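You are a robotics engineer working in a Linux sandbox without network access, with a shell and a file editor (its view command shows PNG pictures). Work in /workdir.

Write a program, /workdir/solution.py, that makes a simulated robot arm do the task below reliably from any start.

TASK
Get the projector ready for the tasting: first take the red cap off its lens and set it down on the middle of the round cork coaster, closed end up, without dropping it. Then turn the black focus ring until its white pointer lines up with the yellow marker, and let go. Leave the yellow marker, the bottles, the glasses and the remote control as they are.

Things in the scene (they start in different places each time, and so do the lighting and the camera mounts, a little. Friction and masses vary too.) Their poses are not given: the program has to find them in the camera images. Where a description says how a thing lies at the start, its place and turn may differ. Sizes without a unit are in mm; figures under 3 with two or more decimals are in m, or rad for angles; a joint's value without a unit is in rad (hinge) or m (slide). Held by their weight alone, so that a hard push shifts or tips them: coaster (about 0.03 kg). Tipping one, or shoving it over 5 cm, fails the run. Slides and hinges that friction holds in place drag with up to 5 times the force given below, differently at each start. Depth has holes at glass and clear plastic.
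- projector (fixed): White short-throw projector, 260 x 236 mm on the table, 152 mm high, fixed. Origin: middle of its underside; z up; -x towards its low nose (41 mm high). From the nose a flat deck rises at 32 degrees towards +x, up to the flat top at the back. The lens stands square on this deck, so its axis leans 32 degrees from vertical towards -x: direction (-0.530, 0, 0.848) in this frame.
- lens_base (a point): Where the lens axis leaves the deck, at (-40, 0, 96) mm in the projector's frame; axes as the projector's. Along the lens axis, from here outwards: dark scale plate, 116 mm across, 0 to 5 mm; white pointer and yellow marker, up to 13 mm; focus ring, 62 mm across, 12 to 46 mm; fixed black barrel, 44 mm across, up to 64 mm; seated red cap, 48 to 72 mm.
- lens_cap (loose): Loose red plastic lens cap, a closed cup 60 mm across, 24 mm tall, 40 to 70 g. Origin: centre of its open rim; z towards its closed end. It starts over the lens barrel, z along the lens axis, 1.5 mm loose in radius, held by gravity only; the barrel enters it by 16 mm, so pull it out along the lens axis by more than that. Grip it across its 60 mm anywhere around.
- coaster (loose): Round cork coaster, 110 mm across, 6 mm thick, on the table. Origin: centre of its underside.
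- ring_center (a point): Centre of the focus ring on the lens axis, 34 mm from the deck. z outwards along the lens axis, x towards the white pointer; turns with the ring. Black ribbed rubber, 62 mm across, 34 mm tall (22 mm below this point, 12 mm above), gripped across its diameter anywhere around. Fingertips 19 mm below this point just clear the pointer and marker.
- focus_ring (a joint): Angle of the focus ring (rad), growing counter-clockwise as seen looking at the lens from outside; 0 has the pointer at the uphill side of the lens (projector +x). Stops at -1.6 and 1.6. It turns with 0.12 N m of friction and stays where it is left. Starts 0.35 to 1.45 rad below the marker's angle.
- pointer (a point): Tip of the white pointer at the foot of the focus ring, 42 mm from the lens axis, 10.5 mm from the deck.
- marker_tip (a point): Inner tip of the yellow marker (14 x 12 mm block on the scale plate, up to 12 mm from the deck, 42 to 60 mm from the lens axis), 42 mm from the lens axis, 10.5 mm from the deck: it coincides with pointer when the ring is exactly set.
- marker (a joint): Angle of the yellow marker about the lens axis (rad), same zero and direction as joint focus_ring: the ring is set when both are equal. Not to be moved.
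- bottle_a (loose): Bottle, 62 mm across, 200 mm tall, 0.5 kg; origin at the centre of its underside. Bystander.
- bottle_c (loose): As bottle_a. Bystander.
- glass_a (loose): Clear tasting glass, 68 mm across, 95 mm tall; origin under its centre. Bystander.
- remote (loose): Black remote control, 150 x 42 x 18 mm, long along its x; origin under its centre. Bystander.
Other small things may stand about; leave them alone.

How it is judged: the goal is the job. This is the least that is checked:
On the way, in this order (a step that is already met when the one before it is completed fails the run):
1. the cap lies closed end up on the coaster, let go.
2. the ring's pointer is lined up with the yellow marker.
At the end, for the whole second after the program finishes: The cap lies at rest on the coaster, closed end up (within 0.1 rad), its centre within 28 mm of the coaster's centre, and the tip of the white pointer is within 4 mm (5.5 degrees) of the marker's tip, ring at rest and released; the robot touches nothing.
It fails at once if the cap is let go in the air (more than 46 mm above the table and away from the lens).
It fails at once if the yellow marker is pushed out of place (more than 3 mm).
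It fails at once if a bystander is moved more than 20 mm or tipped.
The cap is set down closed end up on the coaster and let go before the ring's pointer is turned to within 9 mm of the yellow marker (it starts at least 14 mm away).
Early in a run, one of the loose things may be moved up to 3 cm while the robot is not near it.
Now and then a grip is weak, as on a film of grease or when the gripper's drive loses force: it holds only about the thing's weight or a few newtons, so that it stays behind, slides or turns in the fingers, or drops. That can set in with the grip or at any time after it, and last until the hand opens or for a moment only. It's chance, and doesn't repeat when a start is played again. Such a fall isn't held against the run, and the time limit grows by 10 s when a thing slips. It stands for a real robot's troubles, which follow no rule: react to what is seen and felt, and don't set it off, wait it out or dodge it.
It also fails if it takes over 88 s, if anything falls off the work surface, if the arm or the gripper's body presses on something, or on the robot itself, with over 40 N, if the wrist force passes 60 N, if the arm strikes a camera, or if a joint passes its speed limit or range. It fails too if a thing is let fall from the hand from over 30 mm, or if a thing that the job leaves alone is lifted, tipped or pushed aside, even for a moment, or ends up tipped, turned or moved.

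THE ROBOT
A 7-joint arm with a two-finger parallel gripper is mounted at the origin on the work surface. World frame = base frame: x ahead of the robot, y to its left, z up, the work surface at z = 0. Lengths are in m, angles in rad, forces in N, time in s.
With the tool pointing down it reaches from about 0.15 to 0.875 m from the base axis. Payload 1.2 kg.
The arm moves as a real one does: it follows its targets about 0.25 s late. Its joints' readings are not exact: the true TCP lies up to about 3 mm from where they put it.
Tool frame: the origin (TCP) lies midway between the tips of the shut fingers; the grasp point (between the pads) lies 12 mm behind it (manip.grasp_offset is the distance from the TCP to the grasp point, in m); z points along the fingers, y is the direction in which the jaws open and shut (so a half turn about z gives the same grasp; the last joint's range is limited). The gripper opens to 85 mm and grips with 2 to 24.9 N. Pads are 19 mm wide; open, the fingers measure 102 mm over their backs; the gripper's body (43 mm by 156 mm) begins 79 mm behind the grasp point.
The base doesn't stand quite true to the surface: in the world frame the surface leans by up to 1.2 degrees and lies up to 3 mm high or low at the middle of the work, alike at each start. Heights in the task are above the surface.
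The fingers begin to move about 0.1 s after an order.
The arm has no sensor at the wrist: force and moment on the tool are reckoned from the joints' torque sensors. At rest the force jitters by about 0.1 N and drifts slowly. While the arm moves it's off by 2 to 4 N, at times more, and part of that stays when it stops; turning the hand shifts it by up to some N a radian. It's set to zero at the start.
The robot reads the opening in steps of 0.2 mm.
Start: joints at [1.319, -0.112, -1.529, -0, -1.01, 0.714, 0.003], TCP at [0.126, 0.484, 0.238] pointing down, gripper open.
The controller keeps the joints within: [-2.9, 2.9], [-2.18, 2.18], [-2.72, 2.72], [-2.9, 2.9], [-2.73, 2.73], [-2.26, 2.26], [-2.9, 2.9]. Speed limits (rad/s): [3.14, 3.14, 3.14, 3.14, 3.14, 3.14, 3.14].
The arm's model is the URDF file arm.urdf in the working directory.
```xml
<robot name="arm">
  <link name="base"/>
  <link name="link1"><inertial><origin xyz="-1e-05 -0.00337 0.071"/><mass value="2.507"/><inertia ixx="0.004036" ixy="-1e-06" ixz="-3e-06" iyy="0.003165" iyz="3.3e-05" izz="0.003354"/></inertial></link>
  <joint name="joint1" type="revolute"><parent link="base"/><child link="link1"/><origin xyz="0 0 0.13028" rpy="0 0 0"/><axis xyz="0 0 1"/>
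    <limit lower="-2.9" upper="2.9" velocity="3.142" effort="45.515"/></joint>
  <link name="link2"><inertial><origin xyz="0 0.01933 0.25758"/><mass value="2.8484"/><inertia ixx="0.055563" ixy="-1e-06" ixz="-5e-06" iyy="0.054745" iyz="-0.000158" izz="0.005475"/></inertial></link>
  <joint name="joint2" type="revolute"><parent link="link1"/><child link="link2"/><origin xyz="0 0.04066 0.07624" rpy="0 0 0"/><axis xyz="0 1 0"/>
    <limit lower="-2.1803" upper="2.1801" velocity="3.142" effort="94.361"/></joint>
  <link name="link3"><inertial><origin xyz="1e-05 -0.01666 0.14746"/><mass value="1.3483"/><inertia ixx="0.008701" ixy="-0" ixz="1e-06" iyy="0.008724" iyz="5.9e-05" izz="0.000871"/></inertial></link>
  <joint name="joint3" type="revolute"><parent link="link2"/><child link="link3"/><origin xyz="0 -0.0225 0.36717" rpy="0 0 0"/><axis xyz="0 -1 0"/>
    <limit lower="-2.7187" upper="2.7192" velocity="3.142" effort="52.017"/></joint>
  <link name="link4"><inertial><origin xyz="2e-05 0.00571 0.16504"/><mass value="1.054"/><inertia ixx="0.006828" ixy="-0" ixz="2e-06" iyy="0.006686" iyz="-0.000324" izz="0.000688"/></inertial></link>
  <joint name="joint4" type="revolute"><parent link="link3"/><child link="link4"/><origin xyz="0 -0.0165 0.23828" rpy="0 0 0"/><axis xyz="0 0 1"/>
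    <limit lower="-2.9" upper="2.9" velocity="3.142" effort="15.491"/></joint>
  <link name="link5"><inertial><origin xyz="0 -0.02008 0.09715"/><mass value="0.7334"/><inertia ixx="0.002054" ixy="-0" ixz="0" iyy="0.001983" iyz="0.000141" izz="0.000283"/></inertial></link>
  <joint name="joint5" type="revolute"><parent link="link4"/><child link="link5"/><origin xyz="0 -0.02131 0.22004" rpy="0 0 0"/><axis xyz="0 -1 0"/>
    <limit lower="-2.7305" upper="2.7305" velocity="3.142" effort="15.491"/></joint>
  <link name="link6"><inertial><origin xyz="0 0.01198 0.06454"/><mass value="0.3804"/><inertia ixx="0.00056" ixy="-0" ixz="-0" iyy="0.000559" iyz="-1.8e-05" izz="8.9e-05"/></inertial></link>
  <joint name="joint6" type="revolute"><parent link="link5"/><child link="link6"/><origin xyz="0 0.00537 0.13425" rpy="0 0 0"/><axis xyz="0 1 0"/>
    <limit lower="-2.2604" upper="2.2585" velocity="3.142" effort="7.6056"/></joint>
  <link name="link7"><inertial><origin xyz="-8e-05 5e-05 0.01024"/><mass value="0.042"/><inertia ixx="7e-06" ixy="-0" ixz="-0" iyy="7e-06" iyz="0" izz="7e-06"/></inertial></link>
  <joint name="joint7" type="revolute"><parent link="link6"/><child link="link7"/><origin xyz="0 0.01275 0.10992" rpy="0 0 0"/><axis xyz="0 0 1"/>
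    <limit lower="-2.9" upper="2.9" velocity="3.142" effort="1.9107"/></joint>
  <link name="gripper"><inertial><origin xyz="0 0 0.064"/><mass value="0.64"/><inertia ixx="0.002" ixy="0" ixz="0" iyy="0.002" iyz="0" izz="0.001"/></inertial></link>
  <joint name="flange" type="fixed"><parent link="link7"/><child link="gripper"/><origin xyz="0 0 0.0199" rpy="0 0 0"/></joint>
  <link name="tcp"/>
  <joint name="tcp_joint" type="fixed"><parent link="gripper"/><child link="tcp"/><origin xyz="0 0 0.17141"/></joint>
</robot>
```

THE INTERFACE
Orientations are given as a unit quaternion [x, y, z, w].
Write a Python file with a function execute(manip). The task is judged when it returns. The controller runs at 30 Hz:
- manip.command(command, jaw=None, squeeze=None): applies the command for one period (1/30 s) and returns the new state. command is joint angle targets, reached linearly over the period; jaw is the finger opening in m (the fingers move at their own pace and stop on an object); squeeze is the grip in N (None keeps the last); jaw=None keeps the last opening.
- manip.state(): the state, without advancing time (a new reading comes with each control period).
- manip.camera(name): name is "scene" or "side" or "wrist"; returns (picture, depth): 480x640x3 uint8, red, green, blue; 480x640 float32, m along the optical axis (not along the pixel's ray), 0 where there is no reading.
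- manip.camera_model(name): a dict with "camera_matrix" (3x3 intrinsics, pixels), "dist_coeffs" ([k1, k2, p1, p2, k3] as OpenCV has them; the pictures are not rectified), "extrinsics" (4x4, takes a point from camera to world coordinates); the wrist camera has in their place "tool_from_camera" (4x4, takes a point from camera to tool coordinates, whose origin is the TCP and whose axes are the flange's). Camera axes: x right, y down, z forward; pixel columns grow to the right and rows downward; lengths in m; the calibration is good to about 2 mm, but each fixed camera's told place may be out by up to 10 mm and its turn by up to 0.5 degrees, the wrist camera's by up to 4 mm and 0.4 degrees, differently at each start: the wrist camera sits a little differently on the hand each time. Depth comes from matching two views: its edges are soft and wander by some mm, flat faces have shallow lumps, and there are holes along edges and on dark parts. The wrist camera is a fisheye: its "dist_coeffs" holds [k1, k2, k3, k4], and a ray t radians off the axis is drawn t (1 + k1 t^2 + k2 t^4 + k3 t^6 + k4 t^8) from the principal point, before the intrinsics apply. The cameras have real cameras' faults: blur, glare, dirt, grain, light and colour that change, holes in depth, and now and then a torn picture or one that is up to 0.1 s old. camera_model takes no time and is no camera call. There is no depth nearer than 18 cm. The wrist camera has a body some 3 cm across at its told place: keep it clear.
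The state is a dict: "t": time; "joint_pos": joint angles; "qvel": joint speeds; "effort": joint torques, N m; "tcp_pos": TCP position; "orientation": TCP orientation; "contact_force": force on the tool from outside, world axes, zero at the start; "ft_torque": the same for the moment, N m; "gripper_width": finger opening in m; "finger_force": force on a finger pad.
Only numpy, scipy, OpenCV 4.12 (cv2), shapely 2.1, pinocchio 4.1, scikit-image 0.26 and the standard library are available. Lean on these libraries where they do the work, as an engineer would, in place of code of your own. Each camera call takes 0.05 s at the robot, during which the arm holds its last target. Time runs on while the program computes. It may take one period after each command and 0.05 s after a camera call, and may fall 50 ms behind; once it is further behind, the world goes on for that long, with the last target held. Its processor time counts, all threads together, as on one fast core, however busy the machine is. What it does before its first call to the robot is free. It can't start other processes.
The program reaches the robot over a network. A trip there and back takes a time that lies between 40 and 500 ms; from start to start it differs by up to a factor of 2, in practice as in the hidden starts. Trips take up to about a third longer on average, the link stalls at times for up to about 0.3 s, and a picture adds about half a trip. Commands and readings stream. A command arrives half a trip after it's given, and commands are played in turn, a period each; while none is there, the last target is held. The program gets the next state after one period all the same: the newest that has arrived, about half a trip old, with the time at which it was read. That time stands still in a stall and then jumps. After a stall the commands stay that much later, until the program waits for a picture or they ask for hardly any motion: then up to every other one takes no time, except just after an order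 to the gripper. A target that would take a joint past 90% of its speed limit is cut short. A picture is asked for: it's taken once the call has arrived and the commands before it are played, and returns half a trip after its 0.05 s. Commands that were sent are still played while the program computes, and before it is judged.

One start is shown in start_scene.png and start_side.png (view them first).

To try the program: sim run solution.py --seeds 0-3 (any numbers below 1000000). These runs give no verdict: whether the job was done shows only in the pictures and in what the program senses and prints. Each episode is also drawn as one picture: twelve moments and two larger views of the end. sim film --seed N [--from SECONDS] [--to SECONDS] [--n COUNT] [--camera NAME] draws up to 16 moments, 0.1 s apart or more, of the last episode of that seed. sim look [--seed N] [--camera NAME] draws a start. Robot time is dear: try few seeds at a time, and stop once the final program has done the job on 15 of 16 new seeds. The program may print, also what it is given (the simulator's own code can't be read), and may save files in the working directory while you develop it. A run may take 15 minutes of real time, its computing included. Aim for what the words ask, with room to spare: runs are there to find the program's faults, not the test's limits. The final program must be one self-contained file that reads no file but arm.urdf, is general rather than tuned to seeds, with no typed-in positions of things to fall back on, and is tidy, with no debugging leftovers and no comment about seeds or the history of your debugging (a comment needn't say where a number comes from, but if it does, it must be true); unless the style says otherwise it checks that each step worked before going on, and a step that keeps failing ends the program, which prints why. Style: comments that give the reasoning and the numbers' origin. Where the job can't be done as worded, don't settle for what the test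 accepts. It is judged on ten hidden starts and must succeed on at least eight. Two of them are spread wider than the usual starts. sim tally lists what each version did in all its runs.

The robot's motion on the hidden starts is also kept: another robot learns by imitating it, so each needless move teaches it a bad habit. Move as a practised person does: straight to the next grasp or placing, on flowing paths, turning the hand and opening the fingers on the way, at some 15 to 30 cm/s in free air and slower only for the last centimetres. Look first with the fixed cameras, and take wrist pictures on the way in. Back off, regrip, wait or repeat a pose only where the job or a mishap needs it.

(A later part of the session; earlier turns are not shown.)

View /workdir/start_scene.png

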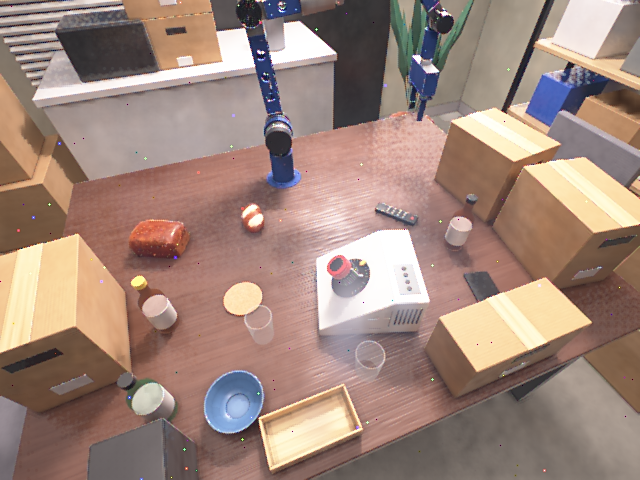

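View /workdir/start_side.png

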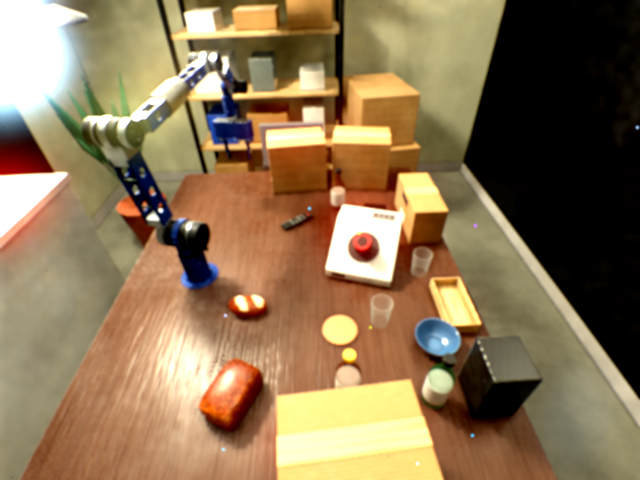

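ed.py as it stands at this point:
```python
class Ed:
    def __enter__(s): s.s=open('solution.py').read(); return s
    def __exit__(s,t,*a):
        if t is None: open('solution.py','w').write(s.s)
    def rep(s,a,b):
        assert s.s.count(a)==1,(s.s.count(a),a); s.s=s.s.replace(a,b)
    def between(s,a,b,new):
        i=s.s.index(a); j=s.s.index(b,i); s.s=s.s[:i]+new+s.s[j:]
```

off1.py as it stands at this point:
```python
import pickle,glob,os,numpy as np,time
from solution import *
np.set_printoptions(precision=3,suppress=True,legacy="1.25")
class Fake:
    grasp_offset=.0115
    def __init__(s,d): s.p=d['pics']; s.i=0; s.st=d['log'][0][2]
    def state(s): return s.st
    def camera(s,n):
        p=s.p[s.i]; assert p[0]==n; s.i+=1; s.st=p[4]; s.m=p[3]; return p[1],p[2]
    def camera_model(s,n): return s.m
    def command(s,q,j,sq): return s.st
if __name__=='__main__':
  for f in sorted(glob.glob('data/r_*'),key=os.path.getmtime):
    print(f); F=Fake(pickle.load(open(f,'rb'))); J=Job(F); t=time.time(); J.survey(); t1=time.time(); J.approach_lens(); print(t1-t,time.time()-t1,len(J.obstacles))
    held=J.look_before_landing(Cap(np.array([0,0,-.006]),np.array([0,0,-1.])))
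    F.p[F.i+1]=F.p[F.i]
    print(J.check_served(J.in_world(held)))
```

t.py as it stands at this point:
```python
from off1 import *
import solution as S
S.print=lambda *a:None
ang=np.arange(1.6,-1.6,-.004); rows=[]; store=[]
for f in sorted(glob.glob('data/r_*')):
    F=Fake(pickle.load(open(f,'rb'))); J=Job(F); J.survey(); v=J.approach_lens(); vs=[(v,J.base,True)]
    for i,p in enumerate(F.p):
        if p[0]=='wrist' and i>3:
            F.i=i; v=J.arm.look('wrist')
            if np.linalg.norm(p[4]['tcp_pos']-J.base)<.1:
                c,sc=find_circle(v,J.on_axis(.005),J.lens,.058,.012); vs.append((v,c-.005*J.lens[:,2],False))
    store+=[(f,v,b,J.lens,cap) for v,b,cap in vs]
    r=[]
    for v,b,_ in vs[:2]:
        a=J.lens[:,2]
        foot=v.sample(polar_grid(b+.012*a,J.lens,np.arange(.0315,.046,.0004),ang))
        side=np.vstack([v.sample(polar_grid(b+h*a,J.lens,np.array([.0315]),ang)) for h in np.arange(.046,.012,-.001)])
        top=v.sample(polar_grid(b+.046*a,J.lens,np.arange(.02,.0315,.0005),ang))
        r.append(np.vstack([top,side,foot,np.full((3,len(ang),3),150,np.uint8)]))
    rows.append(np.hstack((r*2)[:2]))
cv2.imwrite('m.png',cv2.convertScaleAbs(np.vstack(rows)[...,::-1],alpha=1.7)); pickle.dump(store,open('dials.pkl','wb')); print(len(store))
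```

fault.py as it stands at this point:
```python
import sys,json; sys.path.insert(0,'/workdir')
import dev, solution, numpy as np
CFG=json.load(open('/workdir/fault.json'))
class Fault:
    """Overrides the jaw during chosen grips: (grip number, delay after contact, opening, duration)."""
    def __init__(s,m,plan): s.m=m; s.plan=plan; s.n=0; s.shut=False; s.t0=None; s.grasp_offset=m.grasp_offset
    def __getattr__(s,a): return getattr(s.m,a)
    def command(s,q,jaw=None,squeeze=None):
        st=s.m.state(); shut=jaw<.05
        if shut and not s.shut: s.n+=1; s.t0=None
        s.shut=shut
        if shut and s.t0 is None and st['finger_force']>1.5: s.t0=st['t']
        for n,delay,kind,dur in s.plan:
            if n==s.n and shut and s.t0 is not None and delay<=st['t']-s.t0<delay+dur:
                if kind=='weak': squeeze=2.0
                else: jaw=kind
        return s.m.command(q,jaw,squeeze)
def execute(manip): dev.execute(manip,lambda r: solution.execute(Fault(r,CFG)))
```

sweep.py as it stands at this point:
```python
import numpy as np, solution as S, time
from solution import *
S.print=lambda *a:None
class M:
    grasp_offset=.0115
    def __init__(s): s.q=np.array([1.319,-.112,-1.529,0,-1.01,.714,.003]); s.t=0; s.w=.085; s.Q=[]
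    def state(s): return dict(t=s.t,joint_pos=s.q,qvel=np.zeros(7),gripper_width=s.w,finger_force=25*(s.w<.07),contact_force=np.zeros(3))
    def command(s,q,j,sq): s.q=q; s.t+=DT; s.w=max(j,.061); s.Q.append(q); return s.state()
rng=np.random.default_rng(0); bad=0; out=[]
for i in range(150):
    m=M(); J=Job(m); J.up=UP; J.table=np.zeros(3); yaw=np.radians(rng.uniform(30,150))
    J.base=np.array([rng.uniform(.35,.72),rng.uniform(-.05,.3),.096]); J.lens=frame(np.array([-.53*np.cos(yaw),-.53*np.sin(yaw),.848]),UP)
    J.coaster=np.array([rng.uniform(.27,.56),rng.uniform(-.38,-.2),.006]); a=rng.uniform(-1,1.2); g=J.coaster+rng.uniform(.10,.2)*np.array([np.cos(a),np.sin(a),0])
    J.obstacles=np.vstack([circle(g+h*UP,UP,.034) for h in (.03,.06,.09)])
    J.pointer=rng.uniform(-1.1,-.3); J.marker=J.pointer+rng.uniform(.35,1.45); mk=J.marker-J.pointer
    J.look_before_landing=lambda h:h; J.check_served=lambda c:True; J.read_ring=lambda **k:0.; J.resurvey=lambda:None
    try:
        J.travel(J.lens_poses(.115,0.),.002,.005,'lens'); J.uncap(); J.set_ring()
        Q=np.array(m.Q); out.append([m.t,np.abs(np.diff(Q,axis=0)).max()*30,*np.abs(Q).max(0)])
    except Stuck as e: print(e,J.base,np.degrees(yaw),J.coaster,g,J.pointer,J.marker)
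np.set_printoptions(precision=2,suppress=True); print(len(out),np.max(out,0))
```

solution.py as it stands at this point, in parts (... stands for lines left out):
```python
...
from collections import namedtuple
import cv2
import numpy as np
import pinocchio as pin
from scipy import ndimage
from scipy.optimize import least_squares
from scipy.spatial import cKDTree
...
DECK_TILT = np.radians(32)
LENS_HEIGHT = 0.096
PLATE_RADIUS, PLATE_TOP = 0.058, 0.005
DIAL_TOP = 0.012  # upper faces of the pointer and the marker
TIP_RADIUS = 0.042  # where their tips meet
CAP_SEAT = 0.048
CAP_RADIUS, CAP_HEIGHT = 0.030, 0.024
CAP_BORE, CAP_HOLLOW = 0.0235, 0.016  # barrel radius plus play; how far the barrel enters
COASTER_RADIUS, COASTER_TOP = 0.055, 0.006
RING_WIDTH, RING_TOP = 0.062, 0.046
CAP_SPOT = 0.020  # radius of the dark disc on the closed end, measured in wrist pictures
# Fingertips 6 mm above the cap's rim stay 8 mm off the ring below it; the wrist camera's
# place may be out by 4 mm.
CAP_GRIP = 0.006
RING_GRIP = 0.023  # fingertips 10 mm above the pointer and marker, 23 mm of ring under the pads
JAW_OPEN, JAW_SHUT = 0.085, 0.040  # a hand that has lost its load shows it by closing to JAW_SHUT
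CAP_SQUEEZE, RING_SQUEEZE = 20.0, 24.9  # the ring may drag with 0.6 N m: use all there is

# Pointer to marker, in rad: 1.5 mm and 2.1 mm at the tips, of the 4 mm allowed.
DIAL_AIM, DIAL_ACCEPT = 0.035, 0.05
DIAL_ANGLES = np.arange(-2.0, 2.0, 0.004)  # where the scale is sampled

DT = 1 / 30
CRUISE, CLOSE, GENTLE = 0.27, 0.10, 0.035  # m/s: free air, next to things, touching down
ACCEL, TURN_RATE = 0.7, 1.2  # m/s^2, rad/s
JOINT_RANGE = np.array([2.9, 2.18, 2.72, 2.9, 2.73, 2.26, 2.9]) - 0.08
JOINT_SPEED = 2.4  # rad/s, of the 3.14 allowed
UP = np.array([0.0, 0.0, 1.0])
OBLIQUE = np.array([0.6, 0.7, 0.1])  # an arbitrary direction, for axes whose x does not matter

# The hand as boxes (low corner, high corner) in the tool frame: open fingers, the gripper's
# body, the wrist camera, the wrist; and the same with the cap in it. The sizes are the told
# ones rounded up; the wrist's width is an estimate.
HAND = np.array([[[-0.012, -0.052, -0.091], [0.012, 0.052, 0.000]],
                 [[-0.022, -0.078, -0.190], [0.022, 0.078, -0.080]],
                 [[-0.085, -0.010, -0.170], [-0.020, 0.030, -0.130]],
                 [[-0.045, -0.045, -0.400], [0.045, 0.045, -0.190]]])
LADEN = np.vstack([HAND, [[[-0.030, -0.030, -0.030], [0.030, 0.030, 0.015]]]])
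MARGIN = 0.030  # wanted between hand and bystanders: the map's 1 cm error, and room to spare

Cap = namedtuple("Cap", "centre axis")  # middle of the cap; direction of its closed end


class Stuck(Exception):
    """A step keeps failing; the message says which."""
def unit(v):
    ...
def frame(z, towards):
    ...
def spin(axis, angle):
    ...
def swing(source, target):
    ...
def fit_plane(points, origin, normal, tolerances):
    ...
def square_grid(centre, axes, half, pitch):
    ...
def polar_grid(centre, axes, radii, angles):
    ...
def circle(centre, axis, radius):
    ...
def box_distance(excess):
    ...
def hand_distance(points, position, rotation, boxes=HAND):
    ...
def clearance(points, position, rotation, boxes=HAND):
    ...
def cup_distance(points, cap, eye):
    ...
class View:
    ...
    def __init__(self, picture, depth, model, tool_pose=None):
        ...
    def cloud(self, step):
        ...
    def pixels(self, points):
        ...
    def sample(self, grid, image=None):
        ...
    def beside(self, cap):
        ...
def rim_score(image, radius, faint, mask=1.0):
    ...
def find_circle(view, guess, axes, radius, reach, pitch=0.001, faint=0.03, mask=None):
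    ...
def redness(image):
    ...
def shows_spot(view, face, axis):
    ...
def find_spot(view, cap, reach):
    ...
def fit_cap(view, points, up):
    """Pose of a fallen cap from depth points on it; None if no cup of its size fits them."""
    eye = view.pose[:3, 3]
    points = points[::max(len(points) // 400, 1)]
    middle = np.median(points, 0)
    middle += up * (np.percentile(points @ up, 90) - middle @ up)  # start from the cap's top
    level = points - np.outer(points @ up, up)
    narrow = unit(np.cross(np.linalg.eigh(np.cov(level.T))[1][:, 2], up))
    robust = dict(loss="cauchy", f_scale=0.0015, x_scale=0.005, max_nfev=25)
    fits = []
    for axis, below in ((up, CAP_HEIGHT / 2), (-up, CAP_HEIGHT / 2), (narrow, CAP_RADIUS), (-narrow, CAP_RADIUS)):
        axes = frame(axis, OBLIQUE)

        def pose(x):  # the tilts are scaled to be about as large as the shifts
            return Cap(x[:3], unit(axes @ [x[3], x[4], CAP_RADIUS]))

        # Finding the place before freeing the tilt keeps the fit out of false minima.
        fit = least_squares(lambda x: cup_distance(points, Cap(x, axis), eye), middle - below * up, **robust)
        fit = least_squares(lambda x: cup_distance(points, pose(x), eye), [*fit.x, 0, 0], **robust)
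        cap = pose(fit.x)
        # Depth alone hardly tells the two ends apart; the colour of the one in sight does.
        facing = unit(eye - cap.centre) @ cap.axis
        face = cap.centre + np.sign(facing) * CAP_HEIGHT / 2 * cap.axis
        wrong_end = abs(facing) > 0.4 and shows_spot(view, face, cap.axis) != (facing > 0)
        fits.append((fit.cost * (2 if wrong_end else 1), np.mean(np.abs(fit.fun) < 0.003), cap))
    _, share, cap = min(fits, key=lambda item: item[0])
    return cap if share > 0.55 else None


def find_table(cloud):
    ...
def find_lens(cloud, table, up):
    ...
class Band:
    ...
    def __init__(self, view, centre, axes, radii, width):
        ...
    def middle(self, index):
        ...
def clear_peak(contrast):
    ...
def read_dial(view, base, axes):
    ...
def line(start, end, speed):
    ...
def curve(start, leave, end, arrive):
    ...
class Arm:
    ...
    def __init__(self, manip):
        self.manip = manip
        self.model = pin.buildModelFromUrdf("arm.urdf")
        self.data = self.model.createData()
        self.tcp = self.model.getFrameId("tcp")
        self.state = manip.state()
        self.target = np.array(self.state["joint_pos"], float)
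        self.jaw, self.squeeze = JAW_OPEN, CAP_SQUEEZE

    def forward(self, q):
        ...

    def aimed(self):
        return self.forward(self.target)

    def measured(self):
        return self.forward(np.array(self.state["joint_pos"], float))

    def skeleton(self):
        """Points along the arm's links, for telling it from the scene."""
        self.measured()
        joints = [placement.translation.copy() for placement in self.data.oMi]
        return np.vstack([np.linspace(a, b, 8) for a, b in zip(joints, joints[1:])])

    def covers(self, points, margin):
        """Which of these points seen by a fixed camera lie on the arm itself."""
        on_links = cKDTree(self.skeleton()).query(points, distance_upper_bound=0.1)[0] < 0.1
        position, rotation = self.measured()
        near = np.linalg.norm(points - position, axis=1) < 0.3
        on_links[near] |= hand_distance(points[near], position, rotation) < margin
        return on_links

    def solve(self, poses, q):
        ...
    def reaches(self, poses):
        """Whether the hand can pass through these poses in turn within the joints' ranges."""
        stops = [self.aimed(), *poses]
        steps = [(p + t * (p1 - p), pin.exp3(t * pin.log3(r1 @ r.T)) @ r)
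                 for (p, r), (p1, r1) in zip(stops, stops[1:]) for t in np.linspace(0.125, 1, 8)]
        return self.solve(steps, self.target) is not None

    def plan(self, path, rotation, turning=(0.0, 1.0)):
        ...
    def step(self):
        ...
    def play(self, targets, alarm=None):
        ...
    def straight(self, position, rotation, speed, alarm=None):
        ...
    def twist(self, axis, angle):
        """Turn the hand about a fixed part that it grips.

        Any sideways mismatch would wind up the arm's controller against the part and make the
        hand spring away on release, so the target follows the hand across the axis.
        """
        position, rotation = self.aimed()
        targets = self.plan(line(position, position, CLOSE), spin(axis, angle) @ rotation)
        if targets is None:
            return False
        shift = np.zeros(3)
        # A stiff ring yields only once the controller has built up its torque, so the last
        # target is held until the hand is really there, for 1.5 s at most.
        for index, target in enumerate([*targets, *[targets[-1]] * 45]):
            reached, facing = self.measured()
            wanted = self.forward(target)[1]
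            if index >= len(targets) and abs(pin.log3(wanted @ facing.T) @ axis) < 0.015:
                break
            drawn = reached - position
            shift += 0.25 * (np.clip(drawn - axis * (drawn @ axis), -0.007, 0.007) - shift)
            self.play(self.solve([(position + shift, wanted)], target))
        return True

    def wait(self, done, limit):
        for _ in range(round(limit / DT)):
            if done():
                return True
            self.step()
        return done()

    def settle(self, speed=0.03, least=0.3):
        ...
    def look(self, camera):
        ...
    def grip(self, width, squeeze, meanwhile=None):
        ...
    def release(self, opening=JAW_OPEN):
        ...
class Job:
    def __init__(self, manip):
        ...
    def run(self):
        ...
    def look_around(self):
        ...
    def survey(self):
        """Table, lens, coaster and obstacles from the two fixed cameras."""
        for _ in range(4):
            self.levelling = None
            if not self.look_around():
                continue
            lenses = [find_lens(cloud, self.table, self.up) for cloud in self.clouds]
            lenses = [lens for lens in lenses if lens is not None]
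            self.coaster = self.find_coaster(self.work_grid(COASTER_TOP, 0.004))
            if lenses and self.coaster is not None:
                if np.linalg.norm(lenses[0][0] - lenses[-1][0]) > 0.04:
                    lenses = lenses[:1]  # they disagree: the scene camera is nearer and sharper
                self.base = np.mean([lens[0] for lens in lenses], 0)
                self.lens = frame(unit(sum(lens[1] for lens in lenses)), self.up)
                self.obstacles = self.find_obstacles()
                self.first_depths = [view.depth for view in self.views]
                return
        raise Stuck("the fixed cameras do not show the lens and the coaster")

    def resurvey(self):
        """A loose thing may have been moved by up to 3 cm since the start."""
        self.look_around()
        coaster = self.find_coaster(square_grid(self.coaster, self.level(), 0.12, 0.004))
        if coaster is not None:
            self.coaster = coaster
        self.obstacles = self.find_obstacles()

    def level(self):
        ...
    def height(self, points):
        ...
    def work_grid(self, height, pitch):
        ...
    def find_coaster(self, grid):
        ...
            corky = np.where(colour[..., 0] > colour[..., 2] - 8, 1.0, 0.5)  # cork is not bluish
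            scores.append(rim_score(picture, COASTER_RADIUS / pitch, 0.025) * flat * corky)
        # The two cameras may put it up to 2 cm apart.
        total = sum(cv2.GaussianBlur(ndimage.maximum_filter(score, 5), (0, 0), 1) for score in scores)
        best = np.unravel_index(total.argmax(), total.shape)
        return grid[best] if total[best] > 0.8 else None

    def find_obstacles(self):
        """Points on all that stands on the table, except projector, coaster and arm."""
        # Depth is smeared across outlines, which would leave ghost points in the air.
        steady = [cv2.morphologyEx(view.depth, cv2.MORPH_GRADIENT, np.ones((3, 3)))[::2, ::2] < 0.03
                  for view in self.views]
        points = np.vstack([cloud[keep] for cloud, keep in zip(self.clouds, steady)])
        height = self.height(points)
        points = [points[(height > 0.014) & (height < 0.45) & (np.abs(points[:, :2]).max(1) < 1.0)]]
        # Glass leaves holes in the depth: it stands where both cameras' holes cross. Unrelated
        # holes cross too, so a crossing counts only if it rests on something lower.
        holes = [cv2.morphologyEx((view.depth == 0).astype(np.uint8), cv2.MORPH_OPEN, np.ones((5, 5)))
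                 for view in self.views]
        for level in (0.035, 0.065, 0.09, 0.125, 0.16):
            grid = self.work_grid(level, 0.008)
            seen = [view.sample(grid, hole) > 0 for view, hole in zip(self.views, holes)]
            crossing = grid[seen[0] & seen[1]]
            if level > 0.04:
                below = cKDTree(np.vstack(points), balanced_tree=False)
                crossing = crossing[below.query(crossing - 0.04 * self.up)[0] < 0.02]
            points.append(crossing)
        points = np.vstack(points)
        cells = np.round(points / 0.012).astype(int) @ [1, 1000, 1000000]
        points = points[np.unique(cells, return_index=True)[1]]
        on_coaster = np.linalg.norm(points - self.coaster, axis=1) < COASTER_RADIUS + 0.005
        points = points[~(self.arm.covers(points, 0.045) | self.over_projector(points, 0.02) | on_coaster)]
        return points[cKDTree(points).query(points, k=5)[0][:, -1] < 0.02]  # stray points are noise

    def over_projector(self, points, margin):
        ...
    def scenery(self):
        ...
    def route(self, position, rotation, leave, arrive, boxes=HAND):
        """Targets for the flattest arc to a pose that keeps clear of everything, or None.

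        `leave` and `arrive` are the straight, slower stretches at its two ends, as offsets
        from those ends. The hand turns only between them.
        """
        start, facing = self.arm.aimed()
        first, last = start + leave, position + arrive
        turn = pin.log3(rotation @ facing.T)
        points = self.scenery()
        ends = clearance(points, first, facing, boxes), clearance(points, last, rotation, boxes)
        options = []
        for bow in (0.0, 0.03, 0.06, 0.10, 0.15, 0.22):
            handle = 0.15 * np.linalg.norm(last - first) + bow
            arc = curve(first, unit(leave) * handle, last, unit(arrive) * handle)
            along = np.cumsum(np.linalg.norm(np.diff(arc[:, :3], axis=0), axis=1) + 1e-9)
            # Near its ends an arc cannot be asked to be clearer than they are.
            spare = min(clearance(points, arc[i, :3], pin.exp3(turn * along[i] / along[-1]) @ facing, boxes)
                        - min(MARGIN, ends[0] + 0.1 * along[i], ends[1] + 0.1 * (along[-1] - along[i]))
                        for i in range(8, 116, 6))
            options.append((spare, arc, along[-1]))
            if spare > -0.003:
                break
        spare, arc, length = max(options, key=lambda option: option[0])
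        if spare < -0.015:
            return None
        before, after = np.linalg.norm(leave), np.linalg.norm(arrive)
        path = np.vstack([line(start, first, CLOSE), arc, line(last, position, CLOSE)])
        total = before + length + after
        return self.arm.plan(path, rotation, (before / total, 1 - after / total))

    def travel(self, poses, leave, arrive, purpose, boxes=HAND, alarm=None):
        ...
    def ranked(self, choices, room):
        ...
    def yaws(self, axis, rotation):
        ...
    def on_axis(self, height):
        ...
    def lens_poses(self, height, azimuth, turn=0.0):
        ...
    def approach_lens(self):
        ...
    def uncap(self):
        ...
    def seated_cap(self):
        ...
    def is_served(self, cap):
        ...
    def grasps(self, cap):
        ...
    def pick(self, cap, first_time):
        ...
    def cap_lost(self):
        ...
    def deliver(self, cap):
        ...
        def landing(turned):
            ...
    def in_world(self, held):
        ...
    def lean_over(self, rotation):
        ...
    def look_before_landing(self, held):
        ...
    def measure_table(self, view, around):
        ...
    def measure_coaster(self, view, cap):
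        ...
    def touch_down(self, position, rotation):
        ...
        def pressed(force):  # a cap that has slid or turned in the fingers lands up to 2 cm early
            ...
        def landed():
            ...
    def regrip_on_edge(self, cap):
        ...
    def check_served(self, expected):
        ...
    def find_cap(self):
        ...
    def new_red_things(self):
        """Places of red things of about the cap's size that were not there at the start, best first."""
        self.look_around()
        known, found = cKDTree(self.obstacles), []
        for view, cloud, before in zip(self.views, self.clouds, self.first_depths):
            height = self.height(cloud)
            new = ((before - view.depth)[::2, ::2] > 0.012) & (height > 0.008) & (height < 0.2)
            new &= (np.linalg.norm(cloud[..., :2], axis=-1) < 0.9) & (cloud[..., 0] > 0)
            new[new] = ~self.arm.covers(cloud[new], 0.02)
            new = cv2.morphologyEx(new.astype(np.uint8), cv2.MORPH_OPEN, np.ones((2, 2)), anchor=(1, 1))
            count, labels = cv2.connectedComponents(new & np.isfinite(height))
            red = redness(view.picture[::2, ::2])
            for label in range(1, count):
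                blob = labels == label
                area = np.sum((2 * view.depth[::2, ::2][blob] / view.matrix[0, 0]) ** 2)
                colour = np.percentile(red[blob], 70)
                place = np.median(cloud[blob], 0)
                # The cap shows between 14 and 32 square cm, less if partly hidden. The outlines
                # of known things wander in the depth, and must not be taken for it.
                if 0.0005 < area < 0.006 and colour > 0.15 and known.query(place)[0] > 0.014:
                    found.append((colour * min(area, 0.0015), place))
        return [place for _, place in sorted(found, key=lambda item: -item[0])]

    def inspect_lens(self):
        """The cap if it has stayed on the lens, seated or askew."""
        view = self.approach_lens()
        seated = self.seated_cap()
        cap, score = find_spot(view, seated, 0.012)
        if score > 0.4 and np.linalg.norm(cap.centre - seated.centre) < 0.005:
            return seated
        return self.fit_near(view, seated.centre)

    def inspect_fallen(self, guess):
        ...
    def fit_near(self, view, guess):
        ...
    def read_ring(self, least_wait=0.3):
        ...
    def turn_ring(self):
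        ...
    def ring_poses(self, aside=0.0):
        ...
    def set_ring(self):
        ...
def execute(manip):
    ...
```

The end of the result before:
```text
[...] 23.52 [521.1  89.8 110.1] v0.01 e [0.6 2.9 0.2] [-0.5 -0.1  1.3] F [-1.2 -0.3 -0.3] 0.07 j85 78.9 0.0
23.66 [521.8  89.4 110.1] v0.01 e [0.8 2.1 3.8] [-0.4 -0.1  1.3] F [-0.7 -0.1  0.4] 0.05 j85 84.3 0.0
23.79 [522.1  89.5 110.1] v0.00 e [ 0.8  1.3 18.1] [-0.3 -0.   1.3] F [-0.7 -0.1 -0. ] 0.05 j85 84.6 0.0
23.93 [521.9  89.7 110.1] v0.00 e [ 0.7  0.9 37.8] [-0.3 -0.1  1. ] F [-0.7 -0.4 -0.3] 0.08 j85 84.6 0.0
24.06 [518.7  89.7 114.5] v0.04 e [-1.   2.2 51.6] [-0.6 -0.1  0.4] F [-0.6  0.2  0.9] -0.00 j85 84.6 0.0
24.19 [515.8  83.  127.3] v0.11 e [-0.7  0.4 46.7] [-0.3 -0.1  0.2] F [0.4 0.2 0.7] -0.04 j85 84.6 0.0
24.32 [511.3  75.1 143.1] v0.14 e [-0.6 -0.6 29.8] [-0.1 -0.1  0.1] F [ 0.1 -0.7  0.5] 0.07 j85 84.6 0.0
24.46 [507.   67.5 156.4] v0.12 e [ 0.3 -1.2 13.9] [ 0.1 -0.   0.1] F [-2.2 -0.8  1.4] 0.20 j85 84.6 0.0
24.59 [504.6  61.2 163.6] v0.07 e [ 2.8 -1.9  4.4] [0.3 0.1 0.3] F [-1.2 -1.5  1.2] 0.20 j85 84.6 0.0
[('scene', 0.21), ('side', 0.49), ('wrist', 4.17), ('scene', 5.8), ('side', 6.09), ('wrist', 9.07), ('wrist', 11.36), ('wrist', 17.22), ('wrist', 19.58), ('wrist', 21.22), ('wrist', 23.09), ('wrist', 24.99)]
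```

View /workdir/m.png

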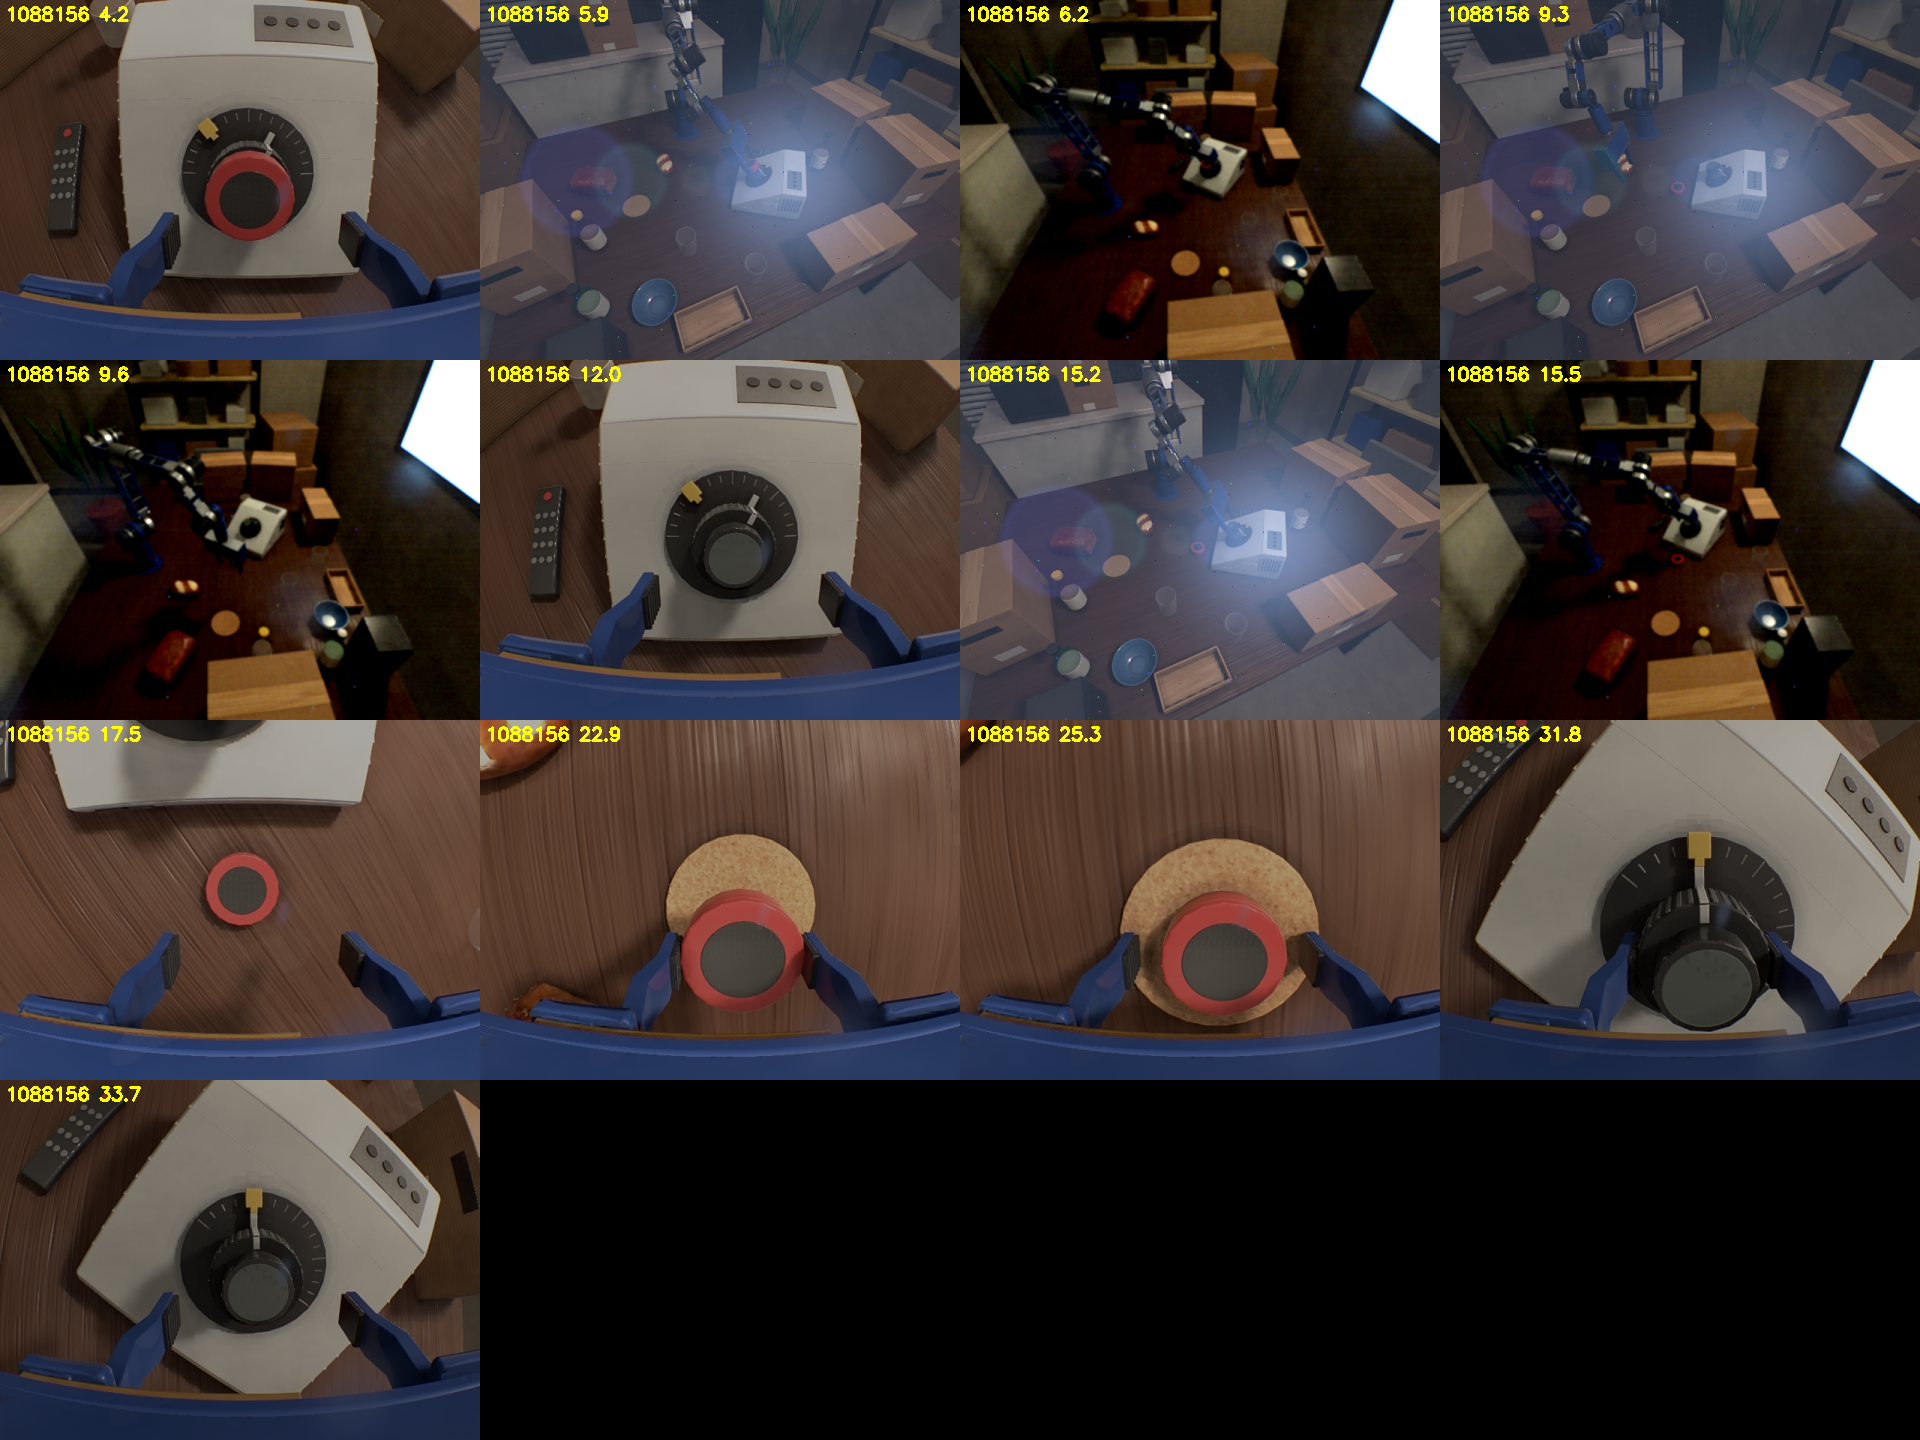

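```bash
cd /workdir; python3 - <<'E'
from ed import Ed
with Ed() as e:
    # links
    e.between('    def skeleton(self):','    def covers(','''    def skeleton(self, q, first=0, last=7):
        """Points along the links between these joints."""
        self.forward(q)
        joints = [placement.translation.copy() for placement in self.data.oMi][first:last + 1]
        return np.vstack([np.linspace(a, b, 8) for a, b in zip(joints, joints[1:])])

    def keeps_clear(self, targets):
        """Whether forearm and wrist, which come low when the hand leans, stay off the bystanders."""
        links = np.vstack([self.skeleton(q, 4, 6) for q in targets])
        return self.bystanders.query(links)[0].min() > LINK_RADIUS + MARGIN

''')
    e.rep('''        on_links = cKDTree(self.skeleton()).query(''','''        links = self.skeleton(np.array(self.state["joint_pos"], float))
        on_links = cKDTree(links).query(''')
    e.rep('''within the joints' ranges."""
        stops''','''within the joints' ranges."""
        stops''')
    e.rep('''        """Whether the hand can pass through these poses in turn within the joints' ranges."""''','''        """Whether the arm can take the hand through these poses in turn."""''')
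    e.rep('''        return self.solve(steps, self.target) is not None
''','''        targets = self.solve(steps, self.target)
        return targets is not None and self.keeps_clear(targets[7:])  # the way there is planned later
''')
    e.rep('''        self.jaw, self.squeeze = JAW_OPEN, CAP_SQUEEZE
''','''        self.jaw, self.squeeze = JAW_OPEN, CAP_SQUEEZE
        self.bystanders = None  # search tree of the points that the links must stay off
''')
    e.rep('''        return self.arm.plan(path, rotation, (before / total, 1 - after / total))
''','''        targets = self.arm.plan(path, rotation, (before / total, 1 - after / total))
        return targets if targets is not None and self.arm.keeps_clear(targets[::-5]) else None
''')
    e.rep('MARGIN = 0.030 ','LINK_RADIUS = 0.06  # the joints\' housings, a generous estimate from the pictures\nMARGIN = 0.030 ')
    e.rep('[[-0.045, -0.045, -0.400], [0.045, 0.045, -0.190]]','[[-0.045, -0.045, -0.330], [0.045, 0.045, -0.190]]')
    e.s=e.s.replace('self.obstacles = self.find_obstacles()','self.map_obstacles()')
    e.rep('def find_obstacles','def map_obstacles')
    e.rep('''        return points[cKDTree(points).query(points, k=5)[0][:, -1] < 0.02]  # stray points are noise
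''','''        self.obstacles = points[cKDTree(points).query(points, k=5)[0][:, -1] < 0.02]  # strays are noise
        # Higher points within reach can only be leftovers of the arm itself.
        self.arm.bystanders = cKDTree(self.obstacles[self.height(self.obstacles) < 0.25])
''')
    e.rep('''            points.append(crossing)
''','''            points.append(crossing)
        points.append(crossing + 0.04 * self.up)  # glass that high is a bottle, 200 mm tall
''')
    # fallen cap
    e.rep('colour > 0.15 and known','colour > 0.03 and known')
    e.rep('''        return self.fit_near(view, seated.centre)
''','''        red = redness(view.sample(square_grid(seated.centre, self.lens, CAP_RADIUS, 0.002))) > 0.25
        return self.fit_near(view, seated.centre) if red.mean() > 0.15 else None  # else it is the bare barrel
''')
    e.rep('share > 0.55','share > 0.65')
    # nudges
    e.between('        shift = np.zeros(3)\n','    def wait(self','''        shift, push = np.zeros(3), 0.0
        goal = self.forward(targets[-1])[1]
        for index, target in enumerate([*targets, *[targets[-1]] * 50]):
            reached, facing = self.measured()
            behind = pin.log3(goal @ facing.T) @ axis
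            arrived = index >= len(targets) and abs(behind) < 0.015
            # The wrist's torque grows with its error, and a small one cannot start a stiff ring.
            # If the hand still lags after half a second, lean on it a little more.
            if index >= len(targets) + 15:
                push = 0.0 if arrived else np.clip(push + 0.06 * behind, -0.05, 0.05)
            drawn = reached - position
            shift += 0.25 * (np.clip(drawn - axis * (drawn @ axis), -0.007, 0.007) - shift)
            self.play(self.solve([(position + shift, spin(axis, push) @ self.forward(target)[1])], target))
            if arrived:
                break
        return True

''')
    e.rep('DIAL_AIM, DIAL_ACCEPT = 0.035, 0.05','DIAL_AIM, DIAL_ACCEPT = 0.04, 0.055')
    e.rep('1.5 mm and 2.1 mm','1.7 mm and 2.3 mm')
E
sed -i 's/^    J.pointer=rng/    b=J.coaster+np.array([.05,-.13,0]); J.obstacles=np.vstack([J.obstacles]+[circle(b+h*UP,UP,r) for h,r in ((.05,.031),(.1,.031),(.14,.03),(.2,.02))]); J.arm.bystanders=cKDTree(J.obstacles)\n&/' sweep.py; python3 sweep.py
cat > t.py <<'E'
from off1 import *
F=Fake(pickle.load(open('data/r_1088156.pkl','rb'))); J=Job(F); J.survey(); J.approach_lens(); J.resurvey(); print(J.new_red_things())
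v=J.arm.look('wrist'); c=J.seated_cap().centre; print((redness(v.sample(square_grid(c,J.lens,.03,.002)))>.25).mean()); print(J.new_red_things())
for f,v,b,L,cap in pickle.load(open('dials.pkl','rb')): print(int(cap),(redness(v.sample(square_grid(b+.06*L[:,2],L,.03,.002)))>.25).mean().round(2),end='; ')
E
python3 t.py; echo '[[1,0.85,0.066,0.3]]' > fault.json; sim run fault.py --seeds 20
```

```text
150 [19.17  2.23  1.32  1.15  2.44  0.57  1.27  1.83  2.82]
[array([0.449, 0.001, 0.019])]
0.0
[array([ 0.44 , -0.016,  0.02 ]), array([0.449, 0.002, 0.019])]
1 0.48; 0 0.0; 0 0.0; 1 0.45; 0 0.0; 0 0.0; 1 0.49; 0 0.0; 0 0.0; 0 0.0; 1 0.47; 0 0.0; 0 0.0; 1 0.5; 0 0.0; 0 0.0; 0 0.0; 0 0.0; 1 0.5; 0 0.0; 0 0.0; 1 0.46; 0 0.0; 0 0.0; 1 0.47; 0 0.0; 0 0.0; 1 0.52; 0 0.01; 0 0.0; 0 0.0; 1 0.49; 0 0.0; 0 0.0; 1 0.46; 0 0.0; 0 0.0; 1 0.51; 0 0.0; 0 0.0; 1 0.52; 0 0.0; 0 0.0; 1 0.47; 0 0.02; 0 0.02; 0 0.02; 0 0.01; 0 0.0; 1 0.47; 0 0.01; 0 0.0; seed 20: ran (35.03 s, 0.56 s of it while the program computed)
  peaks (forces smoothed over 0.04 s; joint_speed as a share of its limit): {'wrist_N': 7.29, 'joint_speed': 0.53}
  printed:
    The cap is not on the coaster yet: looking for it.
    Done: the cap lies 3.0 mm from the coaster's centre, the pointer 0.5 mm from the marker.
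    key 1099456
seed 20 drawn, picture: /workdir/pics/film_42_20.png
1 run
```

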